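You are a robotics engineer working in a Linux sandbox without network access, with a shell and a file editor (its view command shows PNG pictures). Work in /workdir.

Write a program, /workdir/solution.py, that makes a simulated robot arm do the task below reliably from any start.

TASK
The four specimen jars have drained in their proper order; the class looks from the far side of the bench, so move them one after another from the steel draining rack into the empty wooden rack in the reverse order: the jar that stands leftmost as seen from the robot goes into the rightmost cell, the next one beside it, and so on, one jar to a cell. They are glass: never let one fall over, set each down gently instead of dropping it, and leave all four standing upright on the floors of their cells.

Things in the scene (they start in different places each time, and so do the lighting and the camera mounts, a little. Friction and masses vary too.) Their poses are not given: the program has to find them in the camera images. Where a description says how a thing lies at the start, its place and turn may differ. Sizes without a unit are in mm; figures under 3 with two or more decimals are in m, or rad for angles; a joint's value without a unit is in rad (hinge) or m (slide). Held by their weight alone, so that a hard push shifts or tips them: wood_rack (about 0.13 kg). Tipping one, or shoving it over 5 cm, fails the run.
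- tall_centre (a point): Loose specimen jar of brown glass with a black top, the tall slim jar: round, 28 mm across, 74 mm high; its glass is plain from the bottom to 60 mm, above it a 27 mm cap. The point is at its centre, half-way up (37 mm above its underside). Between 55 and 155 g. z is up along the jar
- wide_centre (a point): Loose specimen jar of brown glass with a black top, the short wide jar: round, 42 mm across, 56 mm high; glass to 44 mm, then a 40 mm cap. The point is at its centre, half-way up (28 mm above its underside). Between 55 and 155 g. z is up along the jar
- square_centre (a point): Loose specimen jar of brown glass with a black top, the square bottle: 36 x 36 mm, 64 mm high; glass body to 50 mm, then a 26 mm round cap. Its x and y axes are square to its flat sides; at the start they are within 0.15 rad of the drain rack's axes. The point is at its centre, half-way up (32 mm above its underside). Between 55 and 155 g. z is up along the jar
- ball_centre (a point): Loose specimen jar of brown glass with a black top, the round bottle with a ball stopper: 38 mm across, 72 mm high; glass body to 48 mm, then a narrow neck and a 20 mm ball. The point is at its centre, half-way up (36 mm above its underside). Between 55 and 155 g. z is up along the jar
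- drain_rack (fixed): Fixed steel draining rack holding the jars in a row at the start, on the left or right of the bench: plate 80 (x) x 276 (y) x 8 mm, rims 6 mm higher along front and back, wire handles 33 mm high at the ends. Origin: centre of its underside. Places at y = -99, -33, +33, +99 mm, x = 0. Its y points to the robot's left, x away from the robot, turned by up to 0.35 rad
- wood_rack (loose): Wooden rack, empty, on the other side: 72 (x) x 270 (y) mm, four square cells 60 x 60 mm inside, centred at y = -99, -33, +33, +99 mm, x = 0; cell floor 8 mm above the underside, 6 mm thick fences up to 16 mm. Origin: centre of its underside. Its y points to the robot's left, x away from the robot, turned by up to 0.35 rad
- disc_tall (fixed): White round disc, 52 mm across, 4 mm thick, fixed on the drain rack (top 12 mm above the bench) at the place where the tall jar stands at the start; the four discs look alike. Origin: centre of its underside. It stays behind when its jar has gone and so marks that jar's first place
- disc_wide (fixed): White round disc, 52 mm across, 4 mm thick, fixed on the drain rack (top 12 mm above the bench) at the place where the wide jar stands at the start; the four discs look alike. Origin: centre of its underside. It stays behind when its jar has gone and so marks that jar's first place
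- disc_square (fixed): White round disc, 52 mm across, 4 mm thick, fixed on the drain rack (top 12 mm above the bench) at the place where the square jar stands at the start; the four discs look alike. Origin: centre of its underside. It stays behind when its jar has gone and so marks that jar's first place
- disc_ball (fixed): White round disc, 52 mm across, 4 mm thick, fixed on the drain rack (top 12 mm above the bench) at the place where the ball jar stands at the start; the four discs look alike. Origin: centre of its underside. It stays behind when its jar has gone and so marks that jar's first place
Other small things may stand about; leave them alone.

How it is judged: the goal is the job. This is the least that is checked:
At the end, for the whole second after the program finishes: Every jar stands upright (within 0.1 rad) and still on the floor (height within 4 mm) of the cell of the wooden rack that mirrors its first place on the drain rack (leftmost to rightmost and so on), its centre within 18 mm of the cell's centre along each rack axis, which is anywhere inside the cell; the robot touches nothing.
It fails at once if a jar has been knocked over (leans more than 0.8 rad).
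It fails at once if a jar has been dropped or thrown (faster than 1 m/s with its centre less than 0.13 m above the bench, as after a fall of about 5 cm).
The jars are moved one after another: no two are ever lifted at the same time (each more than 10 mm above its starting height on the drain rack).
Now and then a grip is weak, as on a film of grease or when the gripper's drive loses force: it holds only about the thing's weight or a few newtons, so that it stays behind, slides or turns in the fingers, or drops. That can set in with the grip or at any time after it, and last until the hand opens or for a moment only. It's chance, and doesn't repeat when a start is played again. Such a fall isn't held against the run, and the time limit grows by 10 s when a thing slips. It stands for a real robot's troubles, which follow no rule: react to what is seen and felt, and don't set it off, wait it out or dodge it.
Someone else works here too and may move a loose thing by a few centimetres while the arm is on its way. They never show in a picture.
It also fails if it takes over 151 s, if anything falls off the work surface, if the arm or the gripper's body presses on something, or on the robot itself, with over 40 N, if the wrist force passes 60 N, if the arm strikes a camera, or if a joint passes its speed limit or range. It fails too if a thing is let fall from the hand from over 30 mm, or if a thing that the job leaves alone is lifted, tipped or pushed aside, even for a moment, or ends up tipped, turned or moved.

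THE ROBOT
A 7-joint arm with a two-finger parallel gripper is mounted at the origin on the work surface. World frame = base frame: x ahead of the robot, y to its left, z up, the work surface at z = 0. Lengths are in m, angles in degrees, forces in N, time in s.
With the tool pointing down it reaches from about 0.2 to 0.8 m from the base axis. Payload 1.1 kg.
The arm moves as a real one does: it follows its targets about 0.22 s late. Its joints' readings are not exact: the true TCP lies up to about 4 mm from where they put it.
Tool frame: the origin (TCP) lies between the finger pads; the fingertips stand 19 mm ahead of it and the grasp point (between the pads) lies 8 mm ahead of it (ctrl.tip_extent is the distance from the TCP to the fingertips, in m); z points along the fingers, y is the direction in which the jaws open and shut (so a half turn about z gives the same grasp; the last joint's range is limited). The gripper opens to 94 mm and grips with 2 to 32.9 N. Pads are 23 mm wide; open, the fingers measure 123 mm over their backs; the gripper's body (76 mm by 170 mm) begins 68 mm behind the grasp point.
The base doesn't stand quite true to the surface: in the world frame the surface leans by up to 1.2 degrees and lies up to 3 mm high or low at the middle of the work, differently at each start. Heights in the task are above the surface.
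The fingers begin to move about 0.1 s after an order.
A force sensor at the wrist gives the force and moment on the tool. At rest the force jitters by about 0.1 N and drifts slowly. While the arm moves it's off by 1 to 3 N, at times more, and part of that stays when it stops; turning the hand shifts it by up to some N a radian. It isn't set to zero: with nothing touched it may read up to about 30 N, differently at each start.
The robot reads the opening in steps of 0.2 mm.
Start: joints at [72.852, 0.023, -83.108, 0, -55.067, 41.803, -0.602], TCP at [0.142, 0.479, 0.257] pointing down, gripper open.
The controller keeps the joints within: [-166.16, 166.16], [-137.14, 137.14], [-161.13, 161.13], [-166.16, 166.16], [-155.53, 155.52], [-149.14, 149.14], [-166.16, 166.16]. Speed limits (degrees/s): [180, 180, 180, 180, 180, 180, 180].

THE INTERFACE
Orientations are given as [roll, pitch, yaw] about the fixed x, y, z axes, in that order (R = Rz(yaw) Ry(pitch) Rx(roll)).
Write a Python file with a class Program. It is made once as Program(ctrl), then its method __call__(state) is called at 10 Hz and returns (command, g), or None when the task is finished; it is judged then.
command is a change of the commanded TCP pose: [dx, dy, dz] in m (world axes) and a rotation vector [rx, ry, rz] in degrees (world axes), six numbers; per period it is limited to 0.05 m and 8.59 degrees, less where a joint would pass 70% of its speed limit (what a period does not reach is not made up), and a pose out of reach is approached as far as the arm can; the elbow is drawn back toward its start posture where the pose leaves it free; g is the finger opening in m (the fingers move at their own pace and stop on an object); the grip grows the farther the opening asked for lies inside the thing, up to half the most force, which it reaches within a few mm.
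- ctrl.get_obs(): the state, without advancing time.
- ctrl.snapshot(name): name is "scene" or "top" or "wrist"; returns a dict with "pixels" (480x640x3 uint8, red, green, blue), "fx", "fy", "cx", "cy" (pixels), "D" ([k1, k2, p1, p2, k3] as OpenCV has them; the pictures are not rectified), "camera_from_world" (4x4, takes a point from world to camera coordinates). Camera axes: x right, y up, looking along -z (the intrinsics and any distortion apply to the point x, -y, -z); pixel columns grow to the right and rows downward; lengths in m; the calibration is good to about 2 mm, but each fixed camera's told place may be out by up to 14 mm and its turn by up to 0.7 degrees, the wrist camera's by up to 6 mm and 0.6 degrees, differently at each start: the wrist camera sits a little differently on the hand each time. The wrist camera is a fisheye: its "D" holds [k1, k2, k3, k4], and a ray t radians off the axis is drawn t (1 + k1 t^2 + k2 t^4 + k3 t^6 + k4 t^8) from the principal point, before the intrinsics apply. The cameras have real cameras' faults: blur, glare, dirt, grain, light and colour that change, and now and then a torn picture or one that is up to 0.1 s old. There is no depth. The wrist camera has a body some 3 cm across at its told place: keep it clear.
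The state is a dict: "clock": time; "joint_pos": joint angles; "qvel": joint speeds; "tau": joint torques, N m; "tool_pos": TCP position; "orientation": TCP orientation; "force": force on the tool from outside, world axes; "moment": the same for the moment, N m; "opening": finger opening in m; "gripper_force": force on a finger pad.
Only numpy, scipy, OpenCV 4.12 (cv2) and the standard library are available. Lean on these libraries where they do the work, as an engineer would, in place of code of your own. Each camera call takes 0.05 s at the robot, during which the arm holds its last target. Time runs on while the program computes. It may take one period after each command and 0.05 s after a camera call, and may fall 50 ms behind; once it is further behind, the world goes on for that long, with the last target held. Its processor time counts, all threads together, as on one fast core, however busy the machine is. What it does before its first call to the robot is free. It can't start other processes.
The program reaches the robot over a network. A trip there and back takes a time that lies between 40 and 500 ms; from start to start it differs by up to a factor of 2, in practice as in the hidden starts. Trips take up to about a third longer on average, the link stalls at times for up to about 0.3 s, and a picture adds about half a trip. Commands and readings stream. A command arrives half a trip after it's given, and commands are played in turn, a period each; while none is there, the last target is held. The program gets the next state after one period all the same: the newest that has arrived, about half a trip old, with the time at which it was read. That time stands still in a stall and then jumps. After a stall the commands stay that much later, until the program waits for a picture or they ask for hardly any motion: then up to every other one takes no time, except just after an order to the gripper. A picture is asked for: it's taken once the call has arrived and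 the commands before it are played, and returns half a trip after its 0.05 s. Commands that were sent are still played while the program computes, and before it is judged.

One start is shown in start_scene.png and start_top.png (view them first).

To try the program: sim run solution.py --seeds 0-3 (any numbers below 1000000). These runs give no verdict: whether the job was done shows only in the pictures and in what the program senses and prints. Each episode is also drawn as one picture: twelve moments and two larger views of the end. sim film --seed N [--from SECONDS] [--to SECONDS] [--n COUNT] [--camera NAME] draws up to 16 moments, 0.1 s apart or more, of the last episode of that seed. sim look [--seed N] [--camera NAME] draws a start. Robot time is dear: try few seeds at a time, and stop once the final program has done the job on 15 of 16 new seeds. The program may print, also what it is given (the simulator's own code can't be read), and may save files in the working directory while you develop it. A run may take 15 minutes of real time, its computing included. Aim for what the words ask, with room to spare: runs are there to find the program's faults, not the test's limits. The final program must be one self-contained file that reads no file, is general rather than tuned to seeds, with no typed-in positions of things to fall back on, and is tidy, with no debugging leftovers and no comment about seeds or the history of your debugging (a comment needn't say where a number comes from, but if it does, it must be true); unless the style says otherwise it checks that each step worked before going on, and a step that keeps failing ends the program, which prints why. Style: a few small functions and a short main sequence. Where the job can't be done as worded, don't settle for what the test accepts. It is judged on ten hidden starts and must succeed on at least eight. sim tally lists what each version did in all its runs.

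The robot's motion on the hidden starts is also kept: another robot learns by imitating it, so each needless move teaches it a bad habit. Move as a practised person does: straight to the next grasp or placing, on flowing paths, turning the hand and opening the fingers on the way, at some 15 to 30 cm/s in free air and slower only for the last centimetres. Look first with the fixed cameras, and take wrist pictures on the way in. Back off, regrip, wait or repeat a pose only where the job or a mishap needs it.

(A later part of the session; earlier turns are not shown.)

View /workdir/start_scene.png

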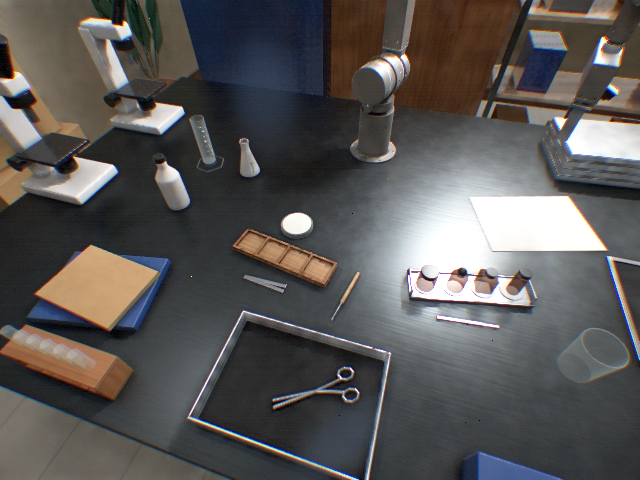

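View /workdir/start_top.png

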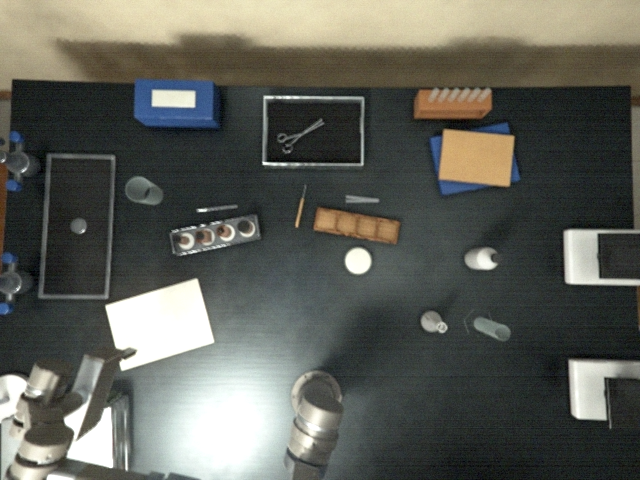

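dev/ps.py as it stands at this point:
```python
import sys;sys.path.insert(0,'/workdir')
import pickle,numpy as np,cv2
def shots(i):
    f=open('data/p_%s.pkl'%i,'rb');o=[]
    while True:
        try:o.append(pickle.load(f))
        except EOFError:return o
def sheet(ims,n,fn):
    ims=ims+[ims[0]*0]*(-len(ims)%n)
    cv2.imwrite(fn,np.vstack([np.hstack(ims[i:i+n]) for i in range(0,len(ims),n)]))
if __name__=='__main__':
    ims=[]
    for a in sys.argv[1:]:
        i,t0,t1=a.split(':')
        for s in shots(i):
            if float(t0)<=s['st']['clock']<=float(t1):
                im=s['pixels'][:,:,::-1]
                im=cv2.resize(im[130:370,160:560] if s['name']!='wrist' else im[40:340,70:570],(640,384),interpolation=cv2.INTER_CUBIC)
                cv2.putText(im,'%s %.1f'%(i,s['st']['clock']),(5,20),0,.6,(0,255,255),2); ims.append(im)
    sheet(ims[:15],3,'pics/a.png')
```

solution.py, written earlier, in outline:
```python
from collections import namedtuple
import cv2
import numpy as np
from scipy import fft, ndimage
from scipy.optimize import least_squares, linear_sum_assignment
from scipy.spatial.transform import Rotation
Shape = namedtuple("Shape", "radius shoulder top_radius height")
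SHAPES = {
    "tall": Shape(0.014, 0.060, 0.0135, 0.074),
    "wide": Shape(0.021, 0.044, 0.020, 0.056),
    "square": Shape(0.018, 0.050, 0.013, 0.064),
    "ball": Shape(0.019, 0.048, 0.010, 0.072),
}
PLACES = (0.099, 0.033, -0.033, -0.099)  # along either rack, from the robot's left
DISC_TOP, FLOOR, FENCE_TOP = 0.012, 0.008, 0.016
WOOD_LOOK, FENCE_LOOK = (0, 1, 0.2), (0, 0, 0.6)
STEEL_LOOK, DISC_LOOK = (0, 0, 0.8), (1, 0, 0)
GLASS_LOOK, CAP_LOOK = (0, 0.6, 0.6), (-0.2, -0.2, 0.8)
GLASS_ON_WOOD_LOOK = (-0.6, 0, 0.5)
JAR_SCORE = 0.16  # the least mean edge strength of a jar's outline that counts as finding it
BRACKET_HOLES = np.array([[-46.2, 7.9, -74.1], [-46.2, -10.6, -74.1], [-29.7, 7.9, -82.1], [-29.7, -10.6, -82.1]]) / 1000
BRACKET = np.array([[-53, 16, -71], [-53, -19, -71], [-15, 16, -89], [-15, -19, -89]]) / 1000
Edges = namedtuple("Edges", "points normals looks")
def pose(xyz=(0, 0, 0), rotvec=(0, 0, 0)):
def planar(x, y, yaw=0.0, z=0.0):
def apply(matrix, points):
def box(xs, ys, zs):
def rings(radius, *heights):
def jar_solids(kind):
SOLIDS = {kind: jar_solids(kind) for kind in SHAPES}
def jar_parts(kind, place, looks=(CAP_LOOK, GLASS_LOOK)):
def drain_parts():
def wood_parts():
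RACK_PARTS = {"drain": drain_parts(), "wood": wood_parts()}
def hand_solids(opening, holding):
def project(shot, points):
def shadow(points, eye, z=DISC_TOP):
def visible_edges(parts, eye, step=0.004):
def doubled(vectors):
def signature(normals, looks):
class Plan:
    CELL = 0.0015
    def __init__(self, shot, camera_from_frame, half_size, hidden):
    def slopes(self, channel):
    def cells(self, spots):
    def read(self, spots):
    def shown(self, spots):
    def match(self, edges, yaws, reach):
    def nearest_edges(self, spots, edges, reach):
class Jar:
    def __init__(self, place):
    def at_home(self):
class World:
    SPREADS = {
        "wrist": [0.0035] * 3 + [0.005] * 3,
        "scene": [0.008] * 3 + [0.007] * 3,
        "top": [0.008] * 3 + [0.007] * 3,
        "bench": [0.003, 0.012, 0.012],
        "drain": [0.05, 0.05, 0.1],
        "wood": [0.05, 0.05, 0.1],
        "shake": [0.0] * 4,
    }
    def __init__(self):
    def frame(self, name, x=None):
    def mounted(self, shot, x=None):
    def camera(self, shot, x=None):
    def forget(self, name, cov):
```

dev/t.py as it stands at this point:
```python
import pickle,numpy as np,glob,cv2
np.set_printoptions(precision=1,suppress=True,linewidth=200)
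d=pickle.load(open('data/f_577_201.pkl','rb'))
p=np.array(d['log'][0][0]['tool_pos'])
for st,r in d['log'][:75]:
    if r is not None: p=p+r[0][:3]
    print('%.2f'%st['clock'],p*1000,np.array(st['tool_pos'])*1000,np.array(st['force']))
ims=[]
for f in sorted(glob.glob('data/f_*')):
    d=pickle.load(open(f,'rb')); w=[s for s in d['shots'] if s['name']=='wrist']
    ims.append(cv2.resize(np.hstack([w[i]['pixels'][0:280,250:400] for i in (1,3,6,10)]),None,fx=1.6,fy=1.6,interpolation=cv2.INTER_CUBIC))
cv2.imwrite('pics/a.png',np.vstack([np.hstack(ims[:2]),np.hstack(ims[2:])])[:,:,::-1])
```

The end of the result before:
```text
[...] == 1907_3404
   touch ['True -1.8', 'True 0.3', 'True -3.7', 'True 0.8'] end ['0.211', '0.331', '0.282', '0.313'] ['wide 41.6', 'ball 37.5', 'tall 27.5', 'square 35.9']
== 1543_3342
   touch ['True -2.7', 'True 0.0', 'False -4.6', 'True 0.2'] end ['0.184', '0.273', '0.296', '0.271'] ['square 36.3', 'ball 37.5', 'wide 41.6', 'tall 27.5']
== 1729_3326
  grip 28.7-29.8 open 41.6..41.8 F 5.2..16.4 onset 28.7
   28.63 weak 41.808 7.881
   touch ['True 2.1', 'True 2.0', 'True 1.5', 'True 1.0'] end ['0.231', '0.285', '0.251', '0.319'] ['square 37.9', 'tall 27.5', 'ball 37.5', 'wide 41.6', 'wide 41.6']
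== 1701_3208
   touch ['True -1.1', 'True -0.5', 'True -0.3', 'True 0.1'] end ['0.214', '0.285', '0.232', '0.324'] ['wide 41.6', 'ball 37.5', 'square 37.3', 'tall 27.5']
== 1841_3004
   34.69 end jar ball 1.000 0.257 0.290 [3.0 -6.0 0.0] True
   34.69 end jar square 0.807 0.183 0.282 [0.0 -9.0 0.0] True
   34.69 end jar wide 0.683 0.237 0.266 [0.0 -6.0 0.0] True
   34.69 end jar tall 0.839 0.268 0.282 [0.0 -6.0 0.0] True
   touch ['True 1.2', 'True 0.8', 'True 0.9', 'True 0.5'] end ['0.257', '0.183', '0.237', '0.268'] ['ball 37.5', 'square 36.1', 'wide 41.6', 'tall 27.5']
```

```bash
cd /workdir; grep -E "wood|end" data/n_1841_3004.txt | grep -v None;  grep -E "touch|gripped|lower|wood" data/n_1543_3342.txt | grep -v None; cat > dev/ov.py <<'E'
from ps import *
import solution as S
def world(s):
    w=S.World(); w.x=s['x'].copy(); w.cov=s['cov'].copy()
    for j,d in zip(w.jars,s['jars']): j.__dict__.update(d)
    return w
def draw(w,shot,name,k,size=(480,360)):
    T=w.camera(shot)@w.frame(name); eye=np.linalg.inv(T)[:3,3]
    P=[p for j in w.jars if j.rack==name for p in S.jar_parts(j.kind,j.pose)]
    uv=S.project(shot,S.apply(T,S.visible_edges(P+S.RACK_PARTS[name],eye).points))
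    c=np.clip(uv,0,[639,300 if shot['name']=='wrist' else 479]).mean(0)
    A=np.array([[k,0,size[0]/2-k*c[0]],[0,k,size[1]/2-k*c[1]]])
    im=cv2.warpAffine(shot['pixels'][:,:,::-1],A,size,flags=cv2.INTER_CUBIC)
    for p in uv@A[:,:2].T+A[:,2]: cv2.circle(im,tuple(np.rint(p*8).astype(int).tolist()),5,(0,255,0),-1,cv2.LINE_AA,3)
    cv2.putText(im,'%.1f'%shot['st']['clock'],(5,20),0,.6,(0,255,255),2)
    return im
if __name__=='__main__':
    ims=[]
    for a in sys.argv[1:]:
        i,t0,t1,rack=a.split(':')
        for s in shots(i):
            if float(t0)<=s['st']['clock']<=float(t1):
                w=world(s); w.begin(s); w.track(s,rack); ims.append(draw(w,s,rack,1.5 if s['name']=='wrist' else 4))
    sheet(ims[:16],4,'pics/a.png')
E
python3 dev/ov.py 1841_3004:23:27:wood 1841_3004:31:40:wood
```

View /workdir/pics/a.png

```text
0.38 scene wood 418 0.317 [3.0 6.0 0.0] 0.017 0.392
0.38 top wood 412 0.509 [0.0 -3.0 0.0] 0.581 0.559
3.32 descend
7.64 scene wood 418 0.350 [0.0 0.0 0.0] 0.000 0.387 [527.2 -292.5 -105.9] [0.0 0.0 0.0 0.0]
8.51 wrist wood 340 0.423 [-3.0 3.0 0.0] 0.275 0.585 [525.3 -289.7 -103.1] [0.0 -0.1 -0.9 -0.9]
9.75 wrist wood 278 0.308 [0.0 0.0 0.0] 0.000 0.516 [525.2 -288.8 -102.8] [0.0 -0.4 0.0 -0.6]
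13.22 descend
16.81 scene wood 389 0.350 [0.0 0.0 0.0] 0.000 0.412 [524.5 -288.3 -100.3] [0.0 0.0 0.0 0.0]
17.32 wrist wood 199 0.416 [0.0 0.0 0.0] 0.000 0.565 [524.4 -288.1 -100.3] [0.2 -0.8 -0.1 -0.0]
18.85 wrist wood 231 0.332 [0.0 -3.0 0.0] 0.832 0.524 [524.3 -288.4 -100.0] [0.1 0.3 -0.2 -0.5]
21.53 descend
24.72 scene wood 340 0.361 [0.0 0.0 0.0] 0.000 0.439 [524.2 -288.1 -100.1] [0.0 0.0 0.0 0.0]
25.26 wrist wood 133 0.380 [0.0 0.0 0.0] 0.000 0.541 [524.0 -288.2 -99.9] [0.3 0.4 -0.3 -0.0]
26.70 wrist wood 137 0.339 [0.0 0.0 0.0] 0.000 0.524 [523.9 -288.4 -99.9] [0.2 0.2 0.0 -0.0]
28.88 descend
31.57 scene wood 298 0.368 [0.0 0.0 0.0] 0.000 0.415 [523.6 -288.2 -99.9] [0.0 0.0 0.0 0.0]
34.69 scene wood 262 0.351 [0.0 0.0 0.0] 0.000 0.422 [523.4 -288.3 -99.1] [0.0 0.0 0.0 0.0]
34.69 end jar ball 1.000 0.257 0.290 [3.0 -6.0 0.0] True
34.69 end jar square 0.807 0.183 0.282 [0.0 -9.0 0.0] True
34.69 end jar wide 0.683 0.237 0.266 [0.0 -6.0 0.0] True
34.69 end jar tall 0.839 0.268 0.282 [0.0 -6.0 0.0] True
0.32 scene wood 417 0.365 [9.0 6.0 0.0] 0.045 0.516
0.32 top wood 412 0.413 [0.0 0.0 0.0] 0.000 0.450
4.29 gripped square 36.381 16.168
7.21 scene wood 417 0.398 [0.0 0.0 0.0] 0.000 0.507 [599.6 -246.3 -111.4] [0.0 0.0 0.0 0.0]
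8.07 wrist wood 342 0.335 [-12.0 3.0 0.0] 5.059 0.508 [589.6 -241.9 -120.3] [0.5 -0.2 0.8 0.7]
8.18 scene wood 380 0.401 [0.0 0.0 0.0] 0.000 0.490 [589.6 -241.9 -120.3] [0.0 0.0 0.0 0.0]
8.58 wrist wood 342 0.334 [0.0 0.0 0.0] 0.000 0.526 [589.5 -241.4 -120.1] [0.1 -0.3 0.0 -0.1]
8.58 lower
9.88 touch True -2.700 0.000
10.09 wrist wood 263 0.342 [0.0 0.0 0.0] 0.000 0.463 [589.6 -240.9 -120.0] [0.0 -0.5 0.5 -0.1]
14.76 gripped ball 37.587 16.450
17.17 scene wood 377 0.402 [0.0 0.0 0.0] 0.000 0.504 [590.7 -241.1 -120.9] [0.0 0.0 0.0 0.0]
17.82 wrist wood 222 0.335 [-3.0 0.0 0.0] 0.836 0.454 [590.4 -240.9 -121.2] [0.6 -0.4 0.5 0.3]
17.82 lower
19.12 touch True 0.059 0.000
19.33 wrist wood 238 0.341 [0.0 0.0 0.0] 0.000 0.498 [590.3 -240.7 -121.2] [0.2 -0.3 0.4 -0.0]
23.51 gripped wide 41.607 16.450
25.52 scene wood 340 0.385 [0.0 0.0 0.0] 0.000 0.485 [590.5 -240.9 -121.5] [0.0 0.0 0.0 0.0]
26.05 wrist wood 115 0.345 [0.0 0.0 0.0] 0.000 0.455 [590.5 -240.9 -121.4] [0.4 -0.8 -0.4 -0.1]
26.05 lower
27.75 touch False -4.616 0.000
27.97 wrist wood 125 0.339 [0.0 0.0 0.0] 0.000 0.539 [590.3 -240.8 -121.2] [0.2 -0.2 0.6 -0.1]
31.67 gripped tall 27.537 16.449
32.98 scene wood 300 0.369 [0.0 0.0 0.0] 0.000 0.467 [590.5 -241.2 -121.6] [0.0 0.0 0.0 0.0]
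33.61 lower
34.81 touch True 0.266 0.000
36.29 scene wood 243 0.355 [0.0 0.0 0.0] 0.000 0.450 [590.6 -241.3 -121.8] [0.0 0.0 0.0 0.0]
```

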